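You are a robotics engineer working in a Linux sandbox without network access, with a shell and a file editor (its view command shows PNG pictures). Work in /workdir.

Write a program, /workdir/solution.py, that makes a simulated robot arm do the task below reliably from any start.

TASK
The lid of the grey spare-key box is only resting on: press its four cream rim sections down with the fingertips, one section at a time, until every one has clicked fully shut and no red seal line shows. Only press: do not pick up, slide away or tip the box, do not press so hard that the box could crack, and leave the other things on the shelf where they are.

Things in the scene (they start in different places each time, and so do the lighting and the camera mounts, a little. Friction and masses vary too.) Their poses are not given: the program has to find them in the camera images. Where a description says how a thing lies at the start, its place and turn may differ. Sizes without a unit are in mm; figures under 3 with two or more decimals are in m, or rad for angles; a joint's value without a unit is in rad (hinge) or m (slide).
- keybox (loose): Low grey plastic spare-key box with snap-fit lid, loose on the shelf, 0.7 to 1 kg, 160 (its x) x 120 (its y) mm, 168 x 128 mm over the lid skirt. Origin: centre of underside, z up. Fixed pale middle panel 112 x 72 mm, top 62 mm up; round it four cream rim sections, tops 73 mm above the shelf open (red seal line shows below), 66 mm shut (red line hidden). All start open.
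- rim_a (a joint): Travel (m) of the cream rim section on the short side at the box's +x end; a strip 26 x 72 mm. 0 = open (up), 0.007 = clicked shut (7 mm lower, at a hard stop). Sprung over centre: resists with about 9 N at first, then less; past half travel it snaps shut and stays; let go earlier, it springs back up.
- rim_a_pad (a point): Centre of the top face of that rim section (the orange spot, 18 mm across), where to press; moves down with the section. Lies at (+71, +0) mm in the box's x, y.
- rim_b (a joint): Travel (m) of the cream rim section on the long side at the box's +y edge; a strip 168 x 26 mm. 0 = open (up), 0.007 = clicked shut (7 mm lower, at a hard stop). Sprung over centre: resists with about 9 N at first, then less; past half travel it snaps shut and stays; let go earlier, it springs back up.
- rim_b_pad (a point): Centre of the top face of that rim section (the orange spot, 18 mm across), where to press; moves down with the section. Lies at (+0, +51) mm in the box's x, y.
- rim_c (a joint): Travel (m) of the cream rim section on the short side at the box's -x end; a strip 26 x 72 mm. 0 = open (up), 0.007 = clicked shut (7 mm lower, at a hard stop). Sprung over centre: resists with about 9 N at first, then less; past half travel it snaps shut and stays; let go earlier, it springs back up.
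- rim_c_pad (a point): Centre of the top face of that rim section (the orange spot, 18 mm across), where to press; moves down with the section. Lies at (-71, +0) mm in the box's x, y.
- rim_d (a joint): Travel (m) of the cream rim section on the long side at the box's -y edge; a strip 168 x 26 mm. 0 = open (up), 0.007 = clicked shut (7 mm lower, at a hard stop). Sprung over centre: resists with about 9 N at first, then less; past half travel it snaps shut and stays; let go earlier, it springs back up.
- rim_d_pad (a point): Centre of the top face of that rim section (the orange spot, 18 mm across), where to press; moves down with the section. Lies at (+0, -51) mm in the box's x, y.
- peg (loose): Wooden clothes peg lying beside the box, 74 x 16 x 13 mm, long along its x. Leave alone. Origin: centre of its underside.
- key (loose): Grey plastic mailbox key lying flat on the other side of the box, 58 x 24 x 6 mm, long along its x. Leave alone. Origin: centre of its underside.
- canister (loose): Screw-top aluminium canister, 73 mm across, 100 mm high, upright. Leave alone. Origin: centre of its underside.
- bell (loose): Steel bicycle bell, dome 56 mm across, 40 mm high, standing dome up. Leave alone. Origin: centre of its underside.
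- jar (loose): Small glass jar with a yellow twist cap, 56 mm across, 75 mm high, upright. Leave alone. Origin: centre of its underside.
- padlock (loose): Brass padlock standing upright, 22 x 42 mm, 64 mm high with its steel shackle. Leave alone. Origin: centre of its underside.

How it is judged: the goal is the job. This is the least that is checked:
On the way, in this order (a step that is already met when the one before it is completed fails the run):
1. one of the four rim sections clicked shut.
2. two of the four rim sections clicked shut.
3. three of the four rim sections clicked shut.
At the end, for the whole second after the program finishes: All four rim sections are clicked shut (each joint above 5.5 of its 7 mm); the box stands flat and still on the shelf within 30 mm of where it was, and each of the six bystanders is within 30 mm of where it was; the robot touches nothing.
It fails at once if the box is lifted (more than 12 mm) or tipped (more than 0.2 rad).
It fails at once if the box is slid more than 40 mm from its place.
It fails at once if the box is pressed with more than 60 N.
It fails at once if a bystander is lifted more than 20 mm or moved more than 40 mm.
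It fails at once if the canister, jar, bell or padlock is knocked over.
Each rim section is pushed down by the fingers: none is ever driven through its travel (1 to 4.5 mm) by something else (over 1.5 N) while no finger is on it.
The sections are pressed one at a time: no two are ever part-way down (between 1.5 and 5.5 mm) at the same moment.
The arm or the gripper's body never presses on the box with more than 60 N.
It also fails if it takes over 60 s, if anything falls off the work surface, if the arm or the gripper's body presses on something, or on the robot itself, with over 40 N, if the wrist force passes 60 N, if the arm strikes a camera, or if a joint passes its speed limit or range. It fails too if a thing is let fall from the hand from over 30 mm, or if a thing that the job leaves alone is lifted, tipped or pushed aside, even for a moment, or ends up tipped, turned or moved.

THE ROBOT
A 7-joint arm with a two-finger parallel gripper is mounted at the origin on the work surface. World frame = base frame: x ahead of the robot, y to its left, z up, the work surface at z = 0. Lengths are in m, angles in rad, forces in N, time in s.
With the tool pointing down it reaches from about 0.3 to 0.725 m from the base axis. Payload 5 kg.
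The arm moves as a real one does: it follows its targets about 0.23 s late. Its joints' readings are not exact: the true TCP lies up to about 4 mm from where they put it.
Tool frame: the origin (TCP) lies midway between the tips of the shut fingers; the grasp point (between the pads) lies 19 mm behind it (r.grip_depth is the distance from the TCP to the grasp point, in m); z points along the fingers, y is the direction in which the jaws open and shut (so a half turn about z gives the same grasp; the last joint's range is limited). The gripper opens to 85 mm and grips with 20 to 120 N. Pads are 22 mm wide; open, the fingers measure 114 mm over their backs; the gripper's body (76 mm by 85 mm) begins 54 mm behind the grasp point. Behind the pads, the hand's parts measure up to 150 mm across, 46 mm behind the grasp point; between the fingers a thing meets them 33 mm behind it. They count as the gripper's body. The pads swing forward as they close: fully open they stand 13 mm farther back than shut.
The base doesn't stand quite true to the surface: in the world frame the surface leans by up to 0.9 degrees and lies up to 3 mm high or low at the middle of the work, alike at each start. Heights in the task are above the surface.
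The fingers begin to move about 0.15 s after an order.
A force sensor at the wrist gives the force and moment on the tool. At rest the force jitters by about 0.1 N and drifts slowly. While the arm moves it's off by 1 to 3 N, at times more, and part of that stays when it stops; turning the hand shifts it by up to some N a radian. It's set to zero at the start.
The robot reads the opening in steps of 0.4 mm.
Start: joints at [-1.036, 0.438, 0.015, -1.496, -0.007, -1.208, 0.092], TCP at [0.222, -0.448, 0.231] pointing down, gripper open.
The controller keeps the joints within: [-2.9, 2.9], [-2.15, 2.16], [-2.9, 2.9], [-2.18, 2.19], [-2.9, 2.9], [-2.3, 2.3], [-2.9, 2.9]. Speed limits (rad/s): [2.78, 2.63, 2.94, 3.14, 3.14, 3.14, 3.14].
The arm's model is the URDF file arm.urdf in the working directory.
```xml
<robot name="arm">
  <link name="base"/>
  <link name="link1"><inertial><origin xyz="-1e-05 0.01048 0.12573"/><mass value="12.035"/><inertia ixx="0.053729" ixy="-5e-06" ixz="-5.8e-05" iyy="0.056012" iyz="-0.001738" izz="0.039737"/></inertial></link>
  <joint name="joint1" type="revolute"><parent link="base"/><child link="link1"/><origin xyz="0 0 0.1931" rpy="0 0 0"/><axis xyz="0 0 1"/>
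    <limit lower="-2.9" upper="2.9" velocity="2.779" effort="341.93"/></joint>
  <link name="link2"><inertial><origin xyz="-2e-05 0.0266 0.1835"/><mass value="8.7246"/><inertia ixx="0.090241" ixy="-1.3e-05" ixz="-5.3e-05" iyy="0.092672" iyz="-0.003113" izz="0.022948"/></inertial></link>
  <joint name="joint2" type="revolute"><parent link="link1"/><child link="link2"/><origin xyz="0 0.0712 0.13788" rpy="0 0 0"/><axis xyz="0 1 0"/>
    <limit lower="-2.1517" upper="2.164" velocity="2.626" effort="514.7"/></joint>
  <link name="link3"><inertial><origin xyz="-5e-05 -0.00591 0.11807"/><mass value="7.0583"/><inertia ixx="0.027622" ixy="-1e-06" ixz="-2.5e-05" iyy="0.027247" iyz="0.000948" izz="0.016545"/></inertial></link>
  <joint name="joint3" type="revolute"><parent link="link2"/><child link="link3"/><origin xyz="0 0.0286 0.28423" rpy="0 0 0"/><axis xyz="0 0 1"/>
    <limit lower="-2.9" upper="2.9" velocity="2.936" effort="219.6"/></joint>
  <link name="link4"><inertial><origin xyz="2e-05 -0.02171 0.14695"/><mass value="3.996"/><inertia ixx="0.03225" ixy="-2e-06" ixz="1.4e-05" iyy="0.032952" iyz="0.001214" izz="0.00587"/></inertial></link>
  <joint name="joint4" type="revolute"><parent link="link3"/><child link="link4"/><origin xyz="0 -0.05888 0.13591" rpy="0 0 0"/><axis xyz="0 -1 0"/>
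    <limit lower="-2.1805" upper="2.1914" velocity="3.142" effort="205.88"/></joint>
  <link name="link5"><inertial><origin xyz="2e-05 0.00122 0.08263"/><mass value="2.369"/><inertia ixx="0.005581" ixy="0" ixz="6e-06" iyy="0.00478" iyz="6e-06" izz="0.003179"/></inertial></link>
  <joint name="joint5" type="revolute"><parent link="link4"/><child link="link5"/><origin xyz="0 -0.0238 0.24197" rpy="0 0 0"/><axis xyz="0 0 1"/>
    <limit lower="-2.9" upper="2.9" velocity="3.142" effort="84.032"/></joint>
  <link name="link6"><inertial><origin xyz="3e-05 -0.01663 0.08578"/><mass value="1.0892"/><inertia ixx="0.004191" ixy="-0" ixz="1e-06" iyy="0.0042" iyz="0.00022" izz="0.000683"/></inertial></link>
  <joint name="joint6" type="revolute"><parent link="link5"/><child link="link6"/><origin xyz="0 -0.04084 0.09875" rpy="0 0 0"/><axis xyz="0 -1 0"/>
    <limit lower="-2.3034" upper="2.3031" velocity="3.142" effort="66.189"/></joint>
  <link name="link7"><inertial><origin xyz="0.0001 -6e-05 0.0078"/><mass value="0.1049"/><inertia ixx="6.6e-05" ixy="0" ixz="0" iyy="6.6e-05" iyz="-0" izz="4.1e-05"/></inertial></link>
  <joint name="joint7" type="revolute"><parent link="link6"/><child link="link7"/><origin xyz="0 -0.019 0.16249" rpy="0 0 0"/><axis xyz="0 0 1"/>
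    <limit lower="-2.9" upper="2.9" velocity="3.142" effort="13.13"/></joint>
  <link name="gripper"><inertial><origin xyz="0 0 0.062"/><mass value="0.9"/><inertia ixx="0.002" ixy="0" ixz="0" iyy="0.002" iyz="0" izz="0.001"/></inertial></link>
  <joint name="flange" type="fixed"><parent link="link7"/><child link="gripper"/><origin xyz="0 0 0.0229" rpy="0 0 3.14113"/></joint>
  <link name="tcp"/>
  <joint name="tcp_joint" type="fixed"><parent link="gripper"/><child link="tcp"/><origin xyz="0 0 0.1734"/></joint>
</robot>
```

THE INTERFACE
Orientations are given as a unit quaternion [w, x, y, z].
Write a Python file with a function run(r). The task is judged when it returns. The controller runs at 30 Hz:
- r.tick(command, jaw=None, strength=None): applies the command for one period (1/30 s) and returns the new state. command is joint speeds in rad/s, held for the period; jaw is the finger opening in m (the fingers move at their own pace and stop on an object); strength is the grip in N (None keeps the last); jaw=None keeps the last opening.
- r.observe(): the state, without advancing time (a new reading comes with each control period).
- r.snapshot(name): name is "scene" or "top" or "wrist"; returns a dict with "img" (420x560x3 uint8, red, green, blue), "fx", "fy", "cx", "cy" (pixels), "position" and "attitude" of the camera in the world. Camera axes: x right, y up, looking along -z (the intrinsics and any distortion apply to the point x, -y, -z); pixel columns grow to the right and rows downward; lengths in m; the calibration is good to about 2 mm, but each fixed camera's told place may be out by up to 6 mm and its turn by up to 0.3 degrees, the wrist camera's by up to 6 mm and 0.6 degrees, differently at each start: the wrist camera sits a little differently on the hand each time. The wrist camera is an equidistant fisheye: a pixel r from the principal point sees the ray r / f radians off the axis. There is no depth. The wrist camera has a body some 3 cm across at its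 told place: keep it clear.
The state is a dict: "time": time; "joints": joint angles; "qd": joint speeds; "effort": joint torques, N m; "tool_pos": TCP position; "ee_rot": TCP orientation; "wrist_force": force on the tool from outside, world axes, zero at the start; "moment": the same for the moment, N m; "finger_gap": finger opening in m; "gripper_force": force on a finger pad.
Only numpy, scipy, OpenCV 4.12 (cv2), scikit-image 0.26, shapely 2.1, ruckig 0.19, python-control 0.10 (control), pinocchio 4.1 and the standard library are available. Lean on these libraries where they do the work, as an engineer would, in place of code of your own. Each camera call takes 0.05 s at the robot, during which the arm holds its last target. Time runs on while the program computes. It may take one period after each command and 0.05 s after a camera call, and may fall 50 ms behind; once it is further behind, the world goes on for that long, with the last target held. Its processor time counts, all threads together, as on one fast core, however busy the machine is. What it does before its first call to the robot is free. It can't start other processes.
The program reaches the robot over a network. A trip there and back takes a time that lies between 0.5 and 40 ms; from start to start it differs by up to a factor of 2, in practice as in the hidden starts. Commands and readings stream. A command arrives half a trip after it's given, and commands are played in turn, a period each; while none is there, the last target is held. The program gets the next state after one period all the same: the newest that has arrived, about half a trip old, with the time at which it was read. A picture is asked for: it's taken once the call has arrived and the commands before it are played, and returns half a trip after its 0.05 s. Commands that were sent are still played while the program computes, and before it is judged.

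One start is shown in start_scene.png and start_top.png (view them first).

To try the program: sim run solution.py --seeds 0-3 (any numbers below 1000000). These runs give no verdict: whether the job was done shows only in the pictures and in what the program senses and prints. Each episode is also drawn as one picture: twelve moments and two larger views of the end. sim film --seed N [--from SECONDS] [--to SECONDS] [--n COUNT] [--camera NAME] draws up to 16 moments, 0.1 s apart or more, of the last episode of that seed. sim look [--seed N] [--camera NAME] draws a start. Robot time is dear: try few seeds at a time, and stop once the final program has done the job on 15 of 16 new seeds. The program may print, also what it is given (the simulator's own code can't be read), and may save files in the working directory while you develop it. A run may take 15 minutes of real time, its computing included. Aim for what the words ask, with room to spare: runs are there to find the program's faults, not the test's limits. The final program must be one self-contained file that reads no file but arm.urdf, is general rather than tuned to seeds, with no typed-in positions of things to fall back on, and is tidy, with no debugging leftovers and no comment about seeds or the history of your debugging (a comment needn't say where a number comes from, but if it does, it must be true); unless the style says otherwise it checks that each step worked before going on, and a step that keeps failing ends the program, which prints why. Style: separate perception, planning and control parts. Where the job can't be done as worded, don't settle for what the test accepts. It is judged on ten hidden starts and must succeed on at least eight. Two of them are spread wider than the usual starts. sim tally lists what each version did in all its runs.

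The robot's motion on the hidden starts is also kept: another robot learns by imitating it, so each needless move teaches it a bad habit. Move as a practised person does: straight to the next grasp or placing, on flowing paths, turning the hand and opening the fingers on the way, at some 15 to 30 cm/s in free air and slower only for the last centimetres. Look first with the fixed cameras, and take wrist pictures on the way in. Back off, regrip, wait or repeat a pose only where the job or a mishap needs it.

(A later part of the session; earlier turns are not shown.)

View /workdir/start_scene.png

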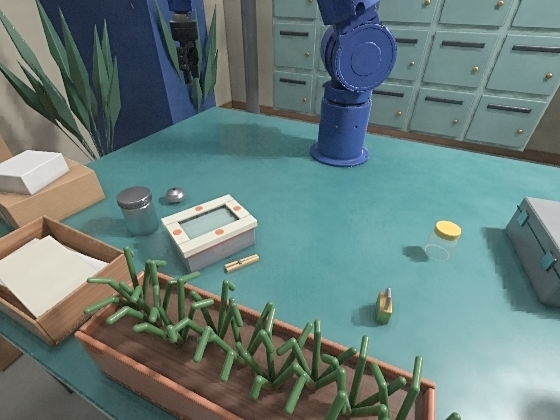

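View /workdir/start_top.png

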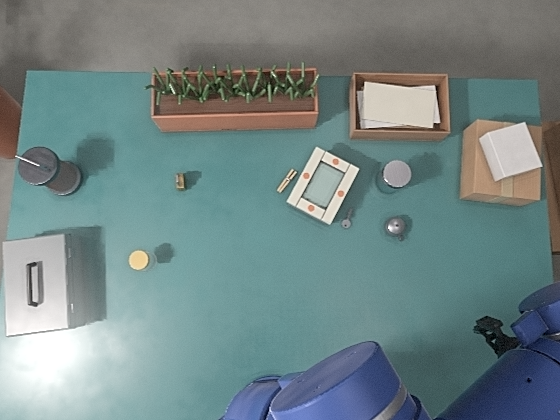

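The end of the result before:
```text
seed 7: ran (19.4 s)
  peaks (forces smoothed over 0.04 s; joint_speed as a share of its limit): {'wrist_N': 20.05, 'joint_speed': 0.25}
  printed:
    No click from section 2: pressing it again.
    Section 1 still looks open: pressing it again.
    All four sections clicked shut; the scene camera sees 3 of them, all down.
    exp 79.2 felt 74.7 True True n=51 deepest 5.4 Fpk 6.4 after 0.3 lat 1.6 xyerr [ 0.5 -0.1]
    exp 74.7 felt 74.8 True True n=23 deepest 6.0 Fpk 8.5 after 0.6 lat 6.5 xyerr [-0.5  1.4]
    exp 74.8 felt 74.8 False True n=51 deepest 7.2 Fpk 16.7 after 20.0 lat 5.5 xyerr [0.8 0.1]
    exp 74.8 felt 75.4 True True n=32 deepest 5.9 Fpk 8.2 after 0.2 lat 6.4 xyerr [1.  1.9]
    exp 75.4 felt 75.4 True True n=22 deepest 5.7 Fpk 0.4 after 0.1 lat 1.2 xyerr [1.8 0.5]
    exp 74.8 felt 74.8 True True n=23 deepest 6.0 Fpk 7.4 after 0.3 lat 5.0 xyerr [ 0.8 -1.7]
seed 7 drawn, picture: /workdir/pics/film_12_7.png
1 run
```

```bash
cd /workdir; sim run solution.py --seeds 100-107
```

```text
seed 100: ran (11.89 s)
  peaks (forces smoothed over 0.04 s; joint_speed as a share of its limit): {'wrist_N': 7.27, 'joint_speed': 0.26}
  printed:
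    All four sections clicked shut; the scene camera sees 3 of them, all down.
seed 101: ran (11.12 s)
  peaks (forces smoothed over 0.04 s; joint_speed as a share of its limit): {'wrist_N': 7.87, 'joint_speed': 0.19}
  printed:
    All four sections clicked shut; the scene camera sees 3 of them, all down.
seed 102: ran (11.99 s)
  peaks (forces smoothed over 0.04 s; joint_speed as a share of its limit): {'wrist_N': 6.37, 'joint_speed': 0.22}
  printed:
    All four sections clicked shut; the scene camera sees 4 of them, all down.
seed 103: ran (11.62 s)
  peaks (forces smoothed over 0.04 s; joint_speed as a share of its limit): {'wrist_N': 8.02, 'joint_speed': 0.21}
  printed:
    All four sections clicked shut; the scene camera sees 4 of them, all down.
seed 104: ran (11.86 s)
  peaks (forces smoothed over 0.04 s; joint_speed as a share of its limit): {'wrist_N': 7.15, 'joint_speed': 0.23}
  printed:
    All four sections clicked shut; the scene camera sees 4 of them, all down.
seed 105: ran (11.52 s)
  peaks (forces smoothed over 0.04 s; joint_speed as a share of its limit): {'wrist_N': 6.53, 'joint_speed': 0.22}
  printed:
    All four sections clicked shut; the scene camera sees 4 of them, all down.
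seed 106: ran (11.89 s)
  peaks (forces smoothed over 0.04 s; joint_speed as a share of its limit): {'wrist_N': 8.09, 'joint_speed': 0.32}
  printed:
    All four sections clicked shut; the scene camera sees 4 of them, all down.
seed 107: ran (11.62 s)
  peaks (forces smoothed over 0.04 s; joint_speed as a share of its limit): {'wrist_N': 6.61, 'joint_speed': 0.22}
  printed:
    All four sections clicked shut; the scene camera sees 4 of them, all down.
seed 100 drawn, picture: /workdir/pics/film_20_100.png
seed 101 drawn, picture: /workdir/pics/film_20_101.png
seed 102 drawn, picture: /workdir/pics/film_20_102.png
seed 103 drawn, picture: /workdir/pics/film_20_103.png
seed 104 drawn, picture: /workdir/pics/film_20_104.png
seed 105 drawn, picture: /workdir/pics/film_20_105.png
seed 106 drawn, picture: /workdir/pics/film_20_106.png
seed 107 drawn, picture: /workdir/pics/film_20_107.png
8 run
```

View /workdir/pics/film_20_106.png

```bash
cd /workdir; sim film --seed 100 --from 3.5 --to 10 --n 16 --camera wrist; sim run solution.py --seeds 108-115
```

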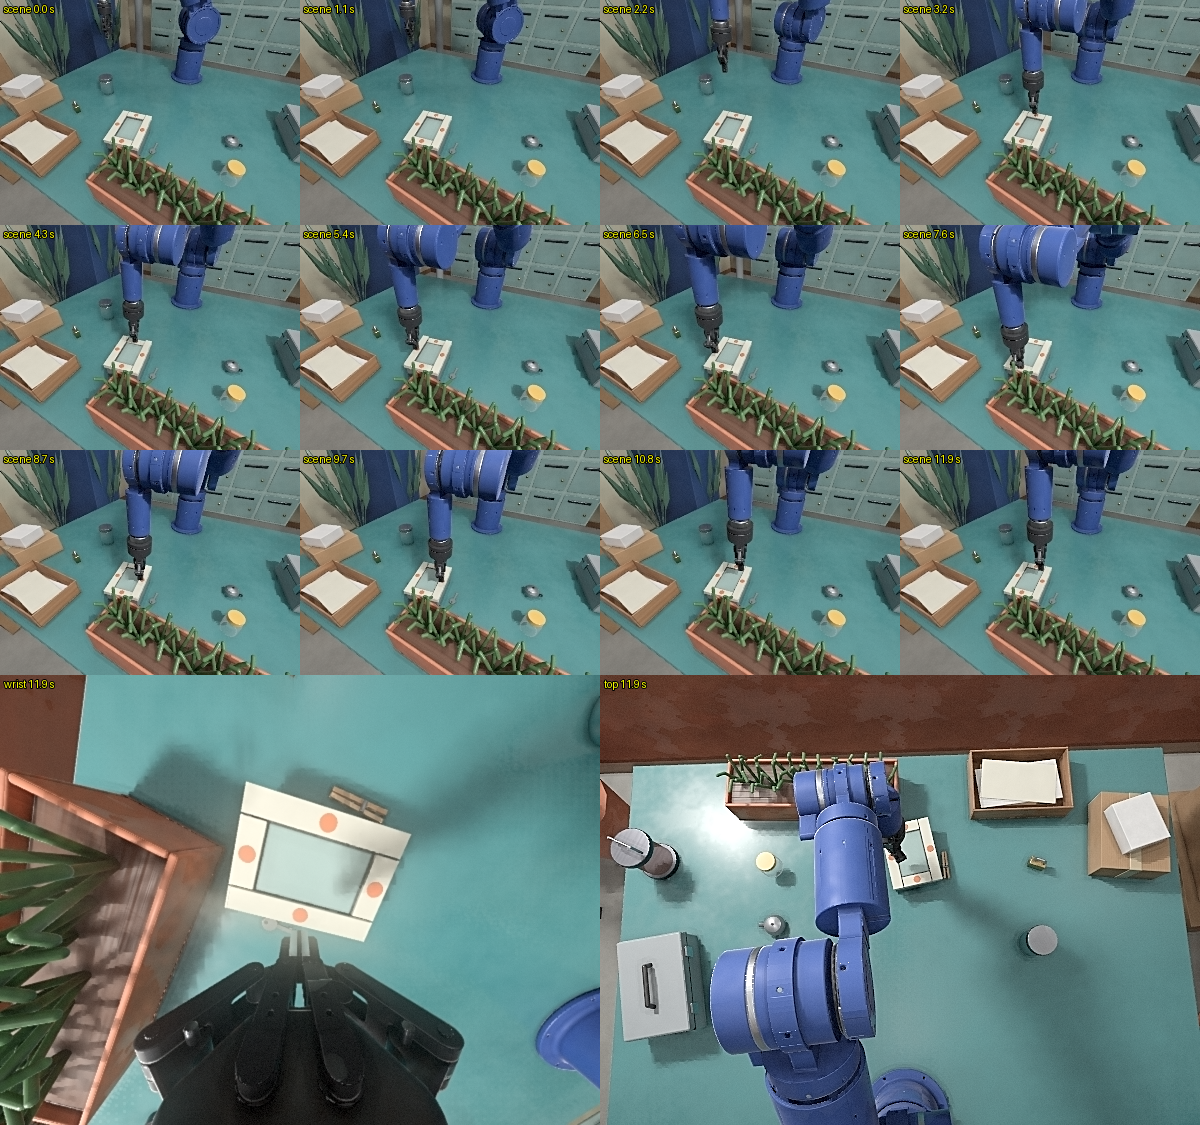

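```text
picture: /workdir/pics/part_0_100.png
seed 108: ran (11.79 s)
  peaks (forces smoothed over 0.04 s; joint_speed as a share of its limit): {'wrist_N': 7.07, 'joint_speed': 0.28}
  printed:
    All four sections clicked shut; the scene camera sees 4 of them, all down.
seed 109: ran (11.86 s)
  peaks (forces smoothed over 0.04 s; joint_speed as a share of its limit): {'wrist_N': 7.59, 'joint_speed': 0.25}
  printed:
    All four sections clicked shut; the scene camera sees 4 of them, all down.
seed 110: ran (12.02 s)
  peaks (forces smoothed over 0.04 s; joint_speed as a share of its limit): {'wrist_N': 8.17, 'joint_speed': 0.22}
  printed:
    All four sections clicked shut; the scene camera sees 4 of them, all down.
seed 111: ran (11.56 s)
  peaks (forces smoothed over 0.04 s; joint_speed as a share of its limit): {'wrist_N': 7.51, 'joint_speed': 0.19}
  printed:
    All four sections clicked shut; the scene camera sees 3 of them, all down.
seed 112: ran (12.26 s)
  peaks (forces smoothed over 0.04 s; joint_speed as a share of its limit): {'wrist_N': 8.57, 'joint_speed': 0.29}
  printed:
    All four sections clicked shut; the scene camera sees 4 of them, all down.
seed 113: ran (11.56 s)
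  peaks (forces smoothed over 0.04 s; joint_speed as a share of its limit): {'wrist_N': 7.57, 'joint_speed': 0.23}
  printed:
    All four sections clicked shut; the scene camera sees 4 of them, all down.
seed 114: ran (11.26 s)
  peaks (forces smoothed over 0.04 s; joint_speed as a share of its limit): {'wrist_N': 7.31, 'joint_speed': 0.24}
  printed:
    All four sections clicked shut; the scene camera sees 3 of them, all down.
seed 115: ran (11.46 s)
  peaks (forces smoothed over 0.04 s; joint_speed as a share of its limit): {'wrist_N': 7.8, 'joint_speed': 0.2}
  printed:
    All four sections clicked shut; the scene camera sees 3 of them, all down.
seed 108 drawn, picture: /workdir/pics/film_28_108.png
seed 109 drawn, picture: /workdir/pics/film_28_109.png
seed 110 drawn, picture: /workdir/pics/film_28_110.png
seed 111 drawn, picture: /workdir/pics/film_28_111.png
seed 112 drawn, picture: /workdir/pics/film_28_112.png
seed 113 drawn, picture: /workdir/pics/film_28_113.png
seed 114 drawn, picture: /workdir/pics/film_28_114.png
seed 115 drawn, picture: /workdir/pics/film_28_115.png
8 run
```

```bash
cd /workdir; python3 -c "
import cv2,glob,numpy as np
T=[]
for s in range(100,116):
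    im=cv2.imread(glob.glob(f'pics/film_*_{s}.png')[0]);a=im[0:225,0:300];b=im[450:675,900:1200]
    T.append(np.hstack([b,np.clip(cv2.absdiff(a,b).astype(int)*3,0,255).astype(np.uint8)])[50:210])
T+=[T[0]*0]*2
cv2.imwrite('m1.png',np.vstack([np.hstack(T[i:i+3]) for i in range(0,18,3)]))"; sim tally; sed -n '/^# -* control/,$p' solution.py
```

View /workdir/m1.png

View /workdir/pics/part_0_100.png

```text
version 1, probe.py: 2 runs, on seeds 0-1; peak wrist force 0 N, highest fall 0 mm, largest shift of a thing to be left alone 0 mm
version 2, exp.py: 1 runs, on seeds 2; peak wrist force 0 N, highest fall 0 mm, largest shift of a thing to be left alone 0 mm
version 3, exp.py: 1 runs, on seeds 2; peak wrist force 56 N, highest fall 0 mm, largest shift of a thing to be left alone 0 mm
version 4, dev.py: 3 runs, on seeds 0-2; peak wrist force 8 N, highest fall 0 mm, largest shift of a thing to be left alone 0 mm
version 5, dev.py: 4 runs, on seeds 3-6; peak wrist force 8 N, highest fall 0 mm, largest shift of a thing to be left alone 0 mm
version 6, fault.py: 1 runs, on seeds 7; peak wrist force 20 N, highest fall 0 mm, largest shift of a thing to be left alone 0 mm
version 7, solution.py as it stands: 16 runs, on seeds 100-115; peak wrist force 9 N, highest fall 0 mm, largest shift of a thing to be left alone 0 mm
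# ---------------------------------------------------------------------------- control

STROKE = 0.0065           # just short of the hard stop: the section snaps the last of the way
SNAPPED_DEPTH = 0.0047    # a fingertip this deep and unloaded shows that the section has snapped
CREEP_SPEED = 0.004
TOUCH_FORCE = 3.0
FREE_FORCE = 2.0
STOP_FORCE = 14.0         # well above a section's resistance
COLLISION_FORCE = 25.0
LAG_TICKS = 12            # periods that the arm needs to catch up with its setpoint
PRESS_TIME_LIMIT = 5.0


class Arm:
    """Streams TCP setpoints, with the fingers shut and pointing down at their starting turn."""

    def __init__(self, robot, model):
        self.robot = robot
        self.model, self.data, self.tcp = model, model.createData(), model.getFrameId("tcp")
        self.state = robot.observe()
        self.joints = np.array(self.state["joints"])
        self.posture = self.joints.copy()
        pose = self._pose(self.joints)
        self.setpoint = pose.translation.copy()
        heading = np.arctan2(pose.rotation[1, 0], pose.rotation[0, 0])
        self.attitude = Rotation.from_euler("xz", [np.pi, heading]).as_matrix()
        self.recent_forces = deque([self.state["wrist_force"]], maxlen=9)

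    @property
    def height(self):
        return self.state["tool_pos"][2]

    def resting_force(self):
        """What the force sensor has lately read, to serve as its zero."""
        return np.median(self.recent_forces, axis=0)

    def _pose(self, joints):
        pin.framesForwardKinematics(self.model, self.data, joints)
        return self.data.oMf[self.tcp]

    def _solve(self, position):
        joints = self.joints.copy()
        joints[2] += 0.1 * (self.posture[2] - joints[2])   # the spare freedom keeps the elbow up
        for _ in range(3):
            pose = self._pose(joints)
            error = np.append(position - pose.translation, pin.log3(self.attitude @ pose.rotation.T))
            jacobian = pin.computeFrameJacobian(self.model, self.data, joints, self.tcp,
                                                pin.LOCAL_WORLD_ALIGNED)
            joints += jacobian.T @ np.linalg.solve(jacobian @ jacobian.T + 1e-5 * np.eye(6), error)
        return joints

    def step(self, position):
        joints = self._solve(position)
        speeds = (joints - self.joints) / DT
        if (np.any(np.abs(speeds) > 0.8 * self.model.velocityLimit)
                or np.any(joints < self.model.lowerPositionLimit + 0.03)
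                or np.any(joints > self.model.upperPositionLimit - 0.03)):
            raise TaskError(f"the arm cannot reach {np.round(position, 3)}")
        self.state = self.robot.tick(speeds, jaw=0.0, strength=GRIP)
        self.joints, self.setpoint = joints, np.array(position)
        self.recent_forces.append(self.state["wrist_force"])

    def follow(self, path):
        for position in path:
            self.step(position)

    def follow_guarded(self, path):
        """Follow a path that should be free, and give up if the hand meets something."""
        for position in path:
            self.step(position)
            if np.linalg.norm(self.state["wrist_force"]) > COLLISION_FORCE:
                raise TaskError("the hand met something on its way to the rim")

    def retreat(self):
        """Lift clear of the box and let the lagging arm arrive."""
        self.follow(retreat_path(self.setpoint))
        self.follow([self.setpoint] * LAG_TICKS)


@dataclass(frozen=True)
class Section:
    top: float            # TCP height at which the fingertips meet the open section
    felt: bool = False    # whether that height was felt rather than expected
    shut: bool = False


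def press(arm, expected):
    """Push one section down from just above it, and return what was learnt about it.

    The arm lags and the stop is stiff, so the stroke is measured out from the touch instead of
    being ended by force. A click is resistance followed by none while the fingertips go on down.
    """
    section = expected
    zero = arm.resting_force()[2]
    waited = 0
    for _ in range(round(PRESS_TIME_LIMIT / DT)):
        force = arm.state["wrist_force"][2] - zero
        depth = section.top - arm.height
        if force > STOP_FORCE:   # something hard: at the stop's height it is a shut section
            return replace(expected, shut=expected.top - arm.height > SNAPPED_DEPTH)
        if depth > RIM_TRAVEL + 0.002:
            break
        if section.felt:
            if force < FREE_FORCE and depth > SNAPPED_DEPTH:
                return replace(section, shut=True)
            if force < FREE_FORCE and depth < 0.0015:   # too brief for the section's spring
                section = expected
        elif force > TOUCH_FORCE and depth > -0.010:
            section = Section(arm.height + PRESS_SPEED * DT / 2, felt=True)
        elif depth < -0.004:
            zero = arm.resting_force()[2]

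        floor = section.top - STROKE
        if not section.felt:   # past half way, stay within a stroke of a touch that may come now
            floor = max(floor, min(arm.height - STROKE, section.top - STROKE / 2))
        gap = floor - arm.setpoint[2]
        waited = waited + 1 if gap > -1e-5 else 0
        may_be_stop = expected.top - section.top > RIM_TRAVEL / 2
        if may_be_stop or waited > LAG_TICKS:
            speed = -CREEP_SPEED
        else:
            speed = np.clip(gap / DT, -PRESS_SPEED, PRESS_SPEED)
        arm.step(arm.setpoint + speed * DT * UP)
    return section


# ---------------------------------------------------------------------------- the job

ATTEMPTS = 3
LOOK_TICKS = (19, 10)     # periods before the approach ends: the wrist picture, and a second chance


def above(box, index, height):
    return np.append(box.spots()[index, :2], height)


def approach(arm, eyes, index):
    """Sweep in to just above the first spot, correcting the aim from the wrist on the way."""
    def goal():
        return above(eyes.box, index, eyes.rim_height() + FIRST_CLEARANCE)

    path = approach_path(arm.setpoint, goal())
    for ticks in LOOK_TICKS:
        arm.follow_guarded(path[:-ticks])
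        path = path[-ticks:]
        if eyes.look_closely():
            path = bend_path(path, goal())
            break
    else:
        print("The wrist camera did not make out the spots: going by the fixed camera.")
    if arm.state["finger_gap"] > 0.003:
        raise TaskError("the fingers did not shut")
    arm.follow_guarded(path)


def hop(arm, eyes, index, section):
    arm.follow(hop_path(arm.setpoint, above(eyes.box, index, section.top + CLEARANCE)))


def shut_section(arm, eyes, index, section):
    """Press the section under the fingertips, again if need be, until its click is felt."""
    for attempt in range(ATTEMPTS):
        if attempt:
            print(f"No click from section {index + 1}: pressing it again.")
            hop(arm, eyes, index, section)
        section = press(arm, section)
        if section.shut:
            return section
    raise TaskError(f"section {index + 1} did not click in {ATTEMPTS} presses")


def shut_lid(arm, eyes):
    first, *others = press_order(eyes.box, arm.setpoint)
    approach(arm, eyes, first)
    last = shut_section(arm, eyes, first, Section(eyes.rim_height()))
    sections = {first: last}
    for index in others:
        hop(arm, eyes, index, last)
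        last = sections[index] = shut_section(arm, eyes, index, Section(last.top))

    for attempt in range(ATTEMPTS):
        arm.retreat()
        drops = eyes.drops()
        standing = [index for index in sections if drops.get(index, RIM_TRAVEL) < RIM_TRAVEL / 2]
        if not standing:
            print(f"All four sections clicked shut; the scene camera sees {len(drops)} of them, all down.")
            return
        if attempt < ATTEMPTS - 1:
            for index in standing:
                print(f"Section {index + 1} still looks open: pressing it again.")
                hop(arm, eyes, index, sections[index])
                shut_section(arm, eyes, index, replace(sections[index], shut=False))
    raise TaskError(f"sections {[index + 1 for index in standing]} still look open")


def run(r):
    arm = Arm(r, pin.buildModelFromUrdf("arm.urdf"))
    try:
        shut_lid(arm, Eyes(r))
    except TaskError as error:
        print(f"Stopped: {error}.")
        if arm.setpoint[2] < RIM_HEIGHT + HOP_RISE:
            arm.retreat()
```

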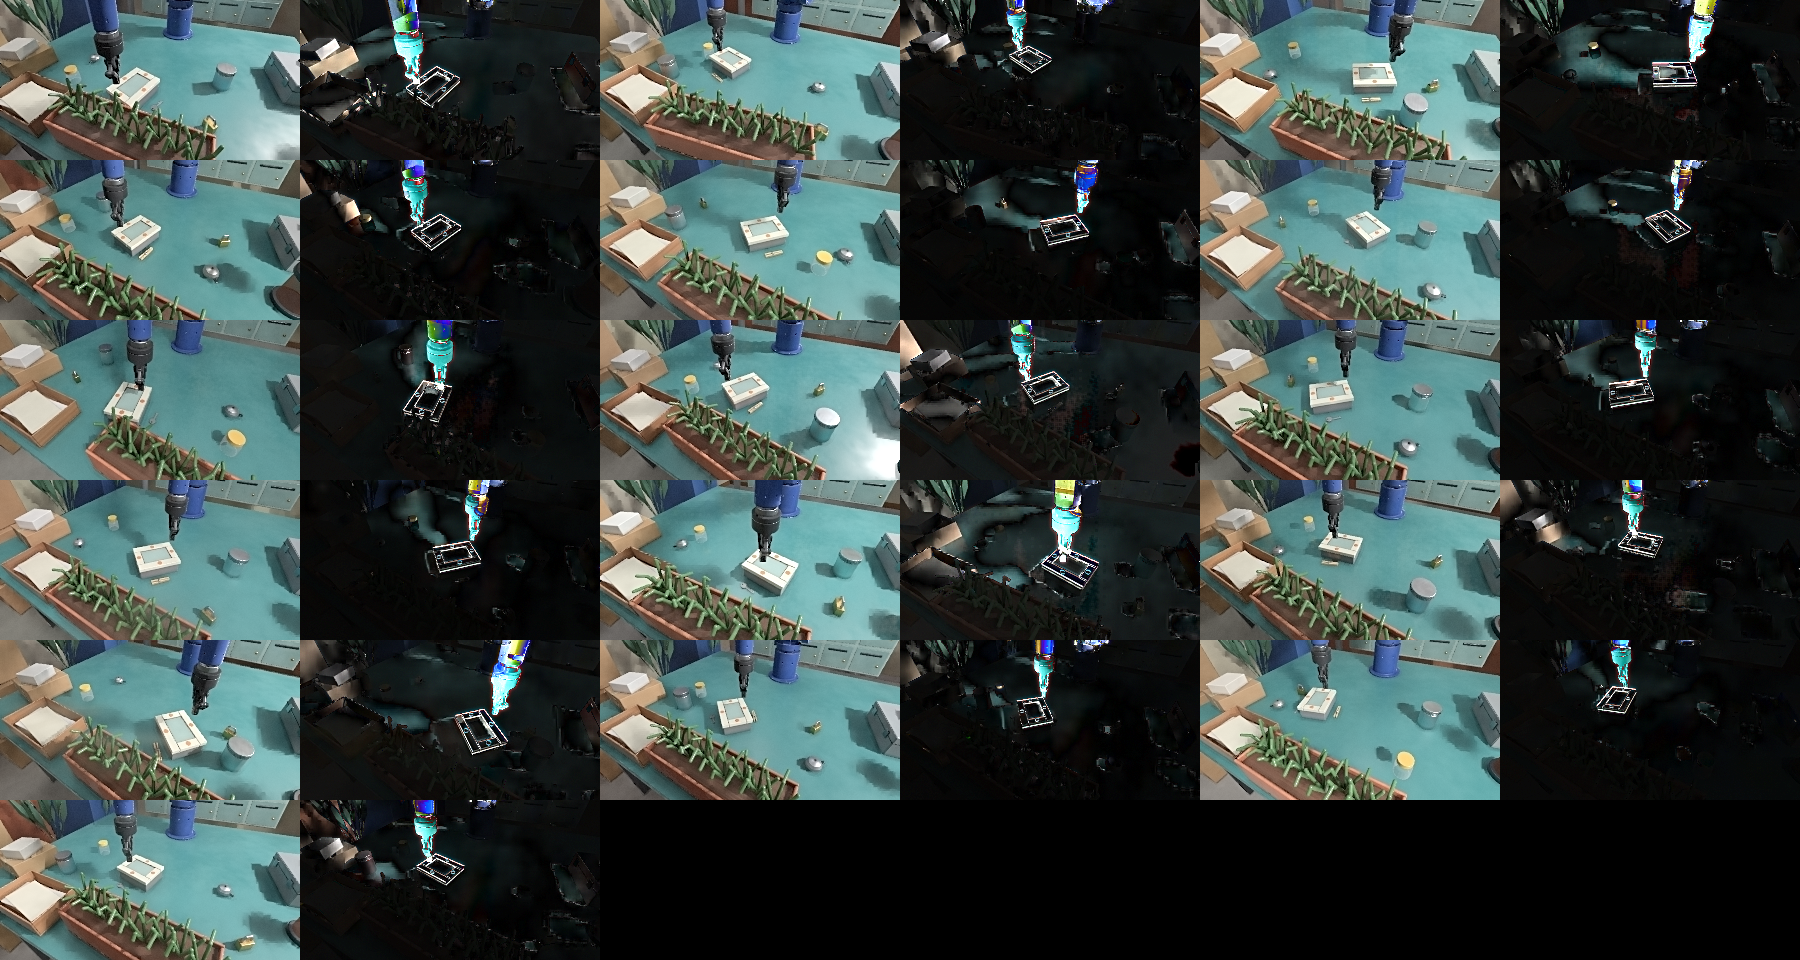

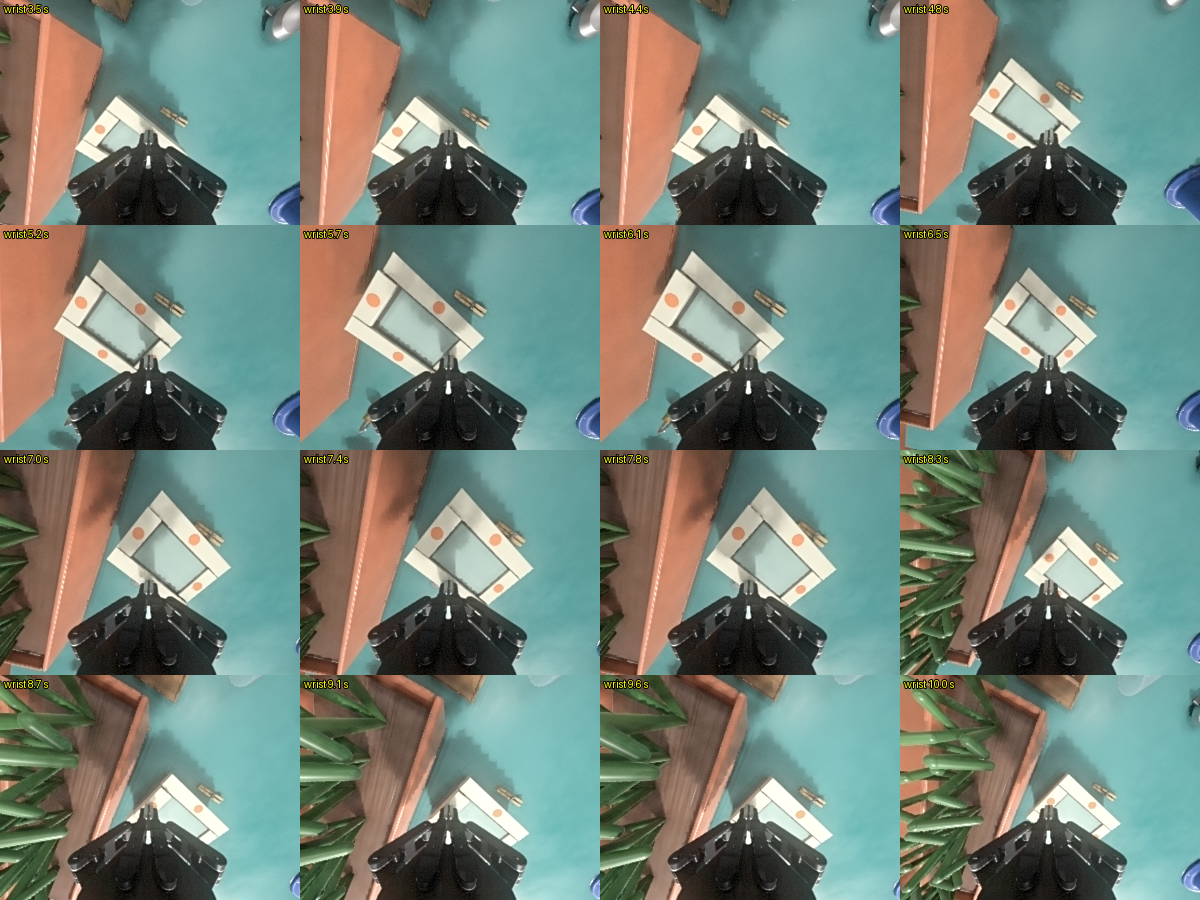

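```bash
cd /workdir; sim look --seed 100 --camera top; python3 - <<'E'
import pickle,glob,cv2,numpy as np
f=sorted(glob.glob('data/p*'))[0];d=pickle.load(open(f,'rb'))
up=lambda a,k:cv2.resize(a[...,::-1],None,fx=k,fy=k,interpolation=cv2.INTER_CUBIC)
cv2.imwrite('m1.png',np.vstack([up(d['scene']['img'][220:420,40:440],4),up(d['top']['img'][55:165,140:340],8)]))
E
```

View /workdir/m1.png

```text
picture: /workdir/pics/look_49.png
```

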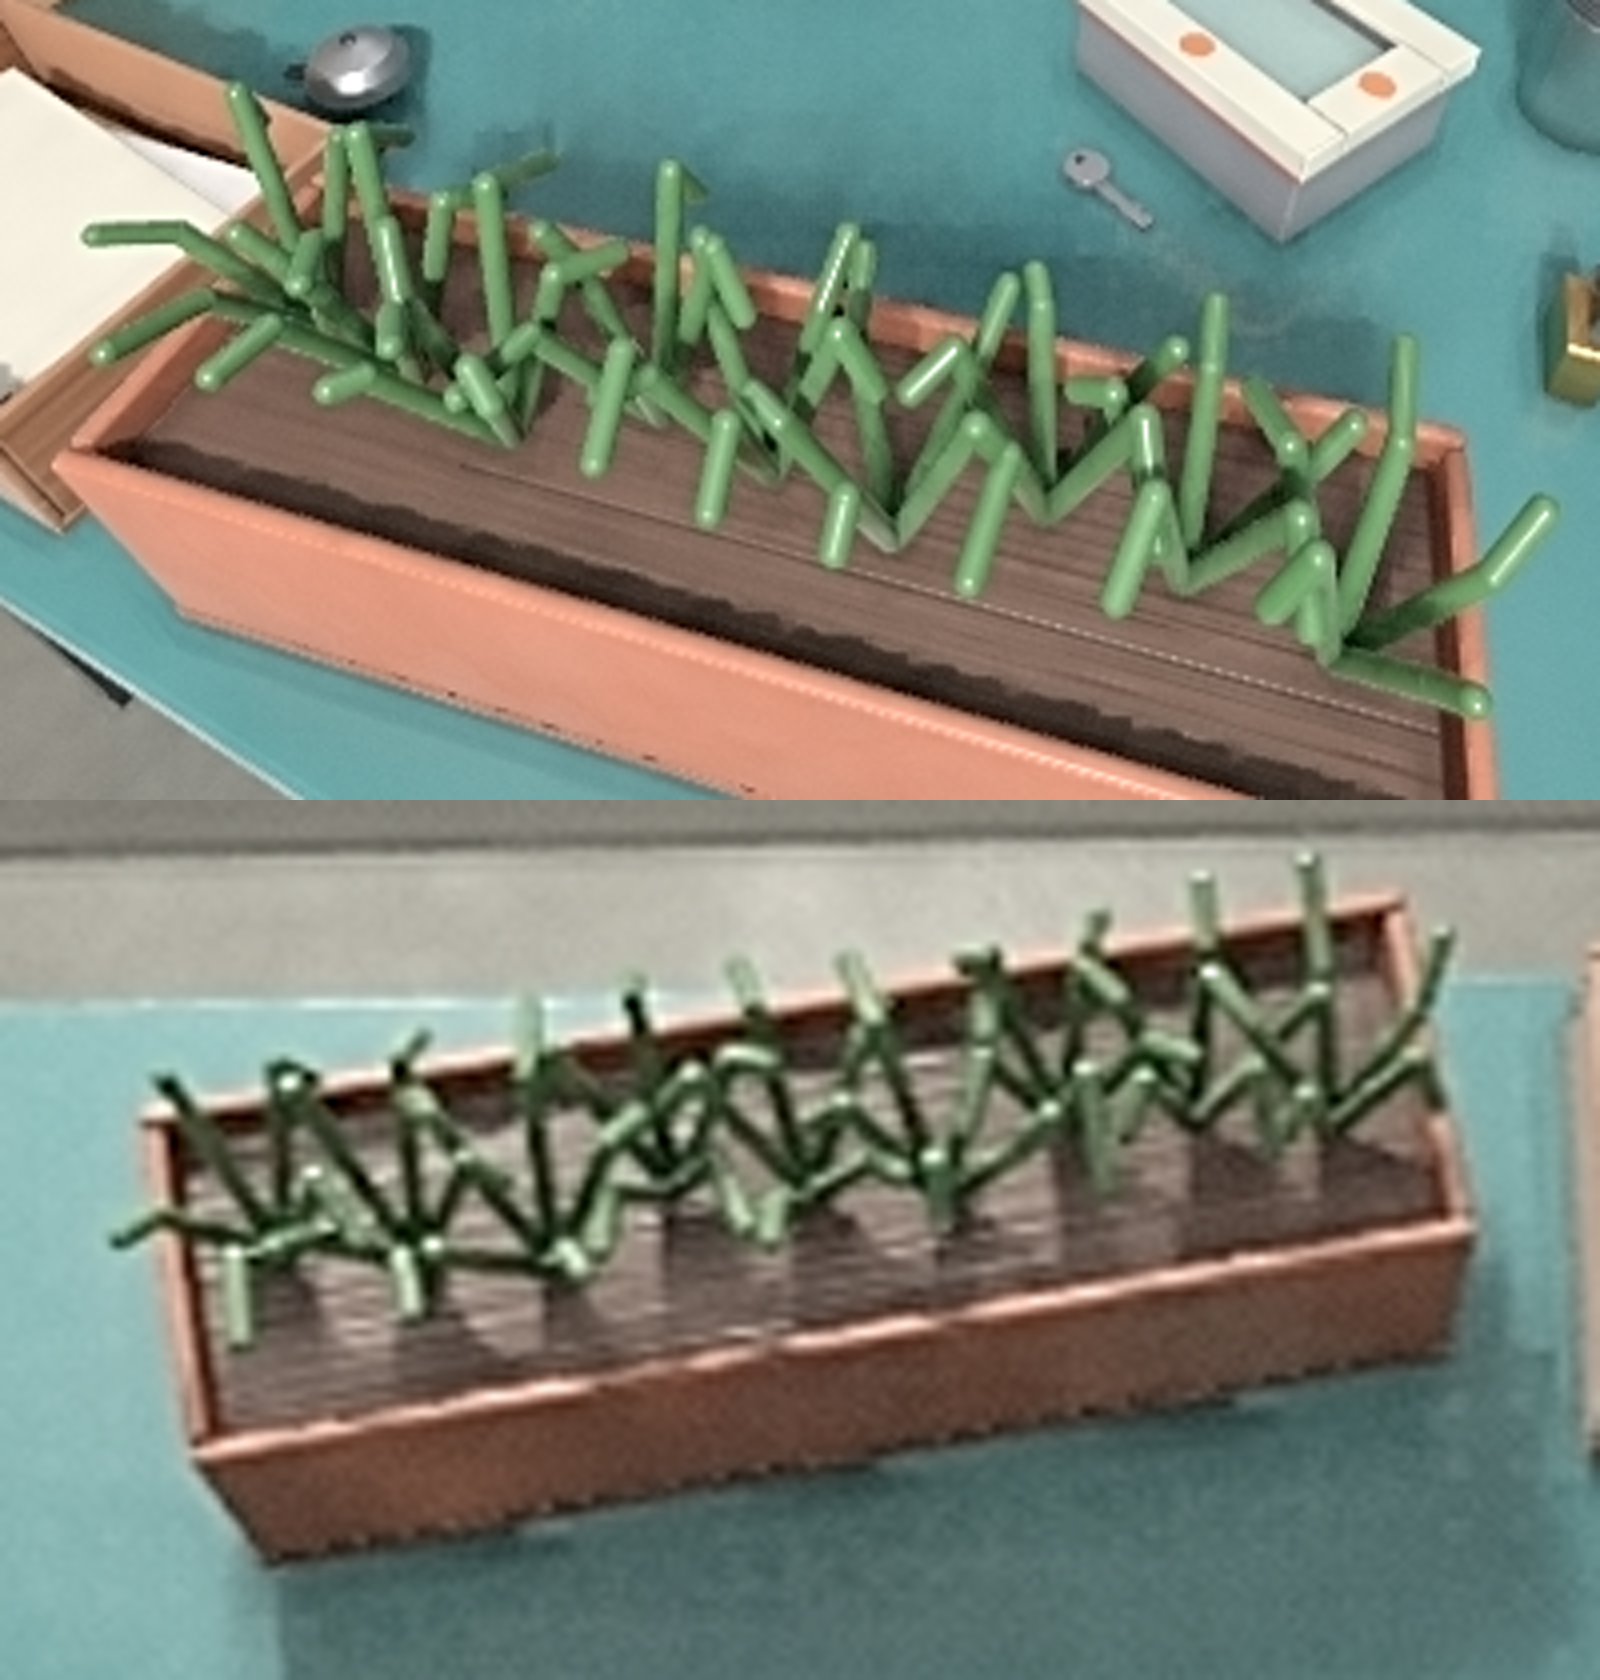

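```bash
cd /workdir; for s in $(seq 200 259); do sim look --seed $s --camera top >/dev/null; done; cat > off5.py <<'E'
import pickle,glob,cv2,numpy as np,solution as S
np.set_printoptions(precision=0,suppress=True)
class R:
    def __init__(s,c):s.c=c
    def snapshot(s,n):return s.c
d=pickle.load(open(sorted(glob.glob('data/p*'))[0],'rb'))
T=S.View(R(d['top']),'top');C=S.View(R(d['scene']),'scene')
def tri(a,b):
    A=[];B=[]
    for v,p in((C,(40+a[0]/4-.5,220+a[1]/4-.5)),(T,(140+b[0]/8-.5,55+(b[1]-800)/8-.5))):
        r=v.rays(np.array([p]))[0];M=np.eye(3)-np.outer(r,r);A.append(M);B.append(M@v.position)
    return np.linalg.lstsq(np.vstack(A),np.concatenate(B),rcond=None)[0]*1e3
print('rim',tri((1462,432),(195,1455)),tri((60,455),(1405,897)),'foot',T.on_plane(T.rays(np.array([[140+270/8,55+765/8]])),0)*1e3)
print('leaves',tri((1405,340),(238,1340)),tri((1548,505),(118,1242)),tri((1215,298),(415,1312)))
out=[]
for i in range(49,110):
    im=cv2.imread(f'pics/look_{i}.png')[...,::-1].copy();v=S.View(R(dict(d['top'],img=im)),'top');b=S.search_box(v)
    if b is None: print(i,'no box');continue
    f=im.astype(float);m=((f[...,0]-f[...,1])/(f[...,0]+20)>.14).astype(np.uint8);m[:60]=0;m[175:]=0;m[:,:100]=0;m[:,335:]=0
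    n,l,st,_=cv2.connectedComponentsWithStats(m);r,c=np.nonzero(l==1+st[1:,4].argmax())
    P=v.on_plane(v.rays(np.c_[c,r]),0);g=np.linalg.norm(P[None,:,:2]-b.spots()[:,None,:2],axis=2).min()
    out.append((g*1e3,i,*b.centre[:2]*1e3,np.linalg.norm(b.spots()[:,:2],axis=1).max()*1e3,len(S.match_spots(b,S.find_spots(v,.073),.006))))
o=np.array(sorted(out));print(o[:8],o.min(0),o.max(0),len(o))
E
python3 off5.py
```

```text
rim [726. 285. 108.] [ 920. -123.  111.] foot [[722. 289.   0.]]
leaves [743. 256. 166.] [777. 297. 164.] [752. 201. 166.]
[[  68.   49.  648.   19.  716.    4.]
 [  81.   72.  635.   75.  711.    4.]
 [  86.   95.  649.  -35.  718.    4.]
 [  91.   51.  618.   85.  695.    4.]
 [  97.  102.  665.   20.  718.    4.]
 [ 103.   60.  652.  -32.  711.    4.]
 [ 107.   85.  609. -133.  680.    4.]
 [ 109.   90.  633.   11.  683.    4.]] [  68.   49.  477. -173.  550.    4.] [285. 109. 665. 193. 723.   4.] 61
```

```bash
cd /workdir; rm -rf a.py off*.py exp.py probe.py dev.py fault.py m1.png m2.png data __pycache__; ls; sim tally | tail -1
```

```text
arm.urdf
pics
solution.py
start_scene.png
start_top.png
version 7, solution.py as it stands: 16 runs, on seeds 100-115; peak wrist force 9 N, highest fall 0 mm, largest shift of a thing to be left alone 0 mm
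```

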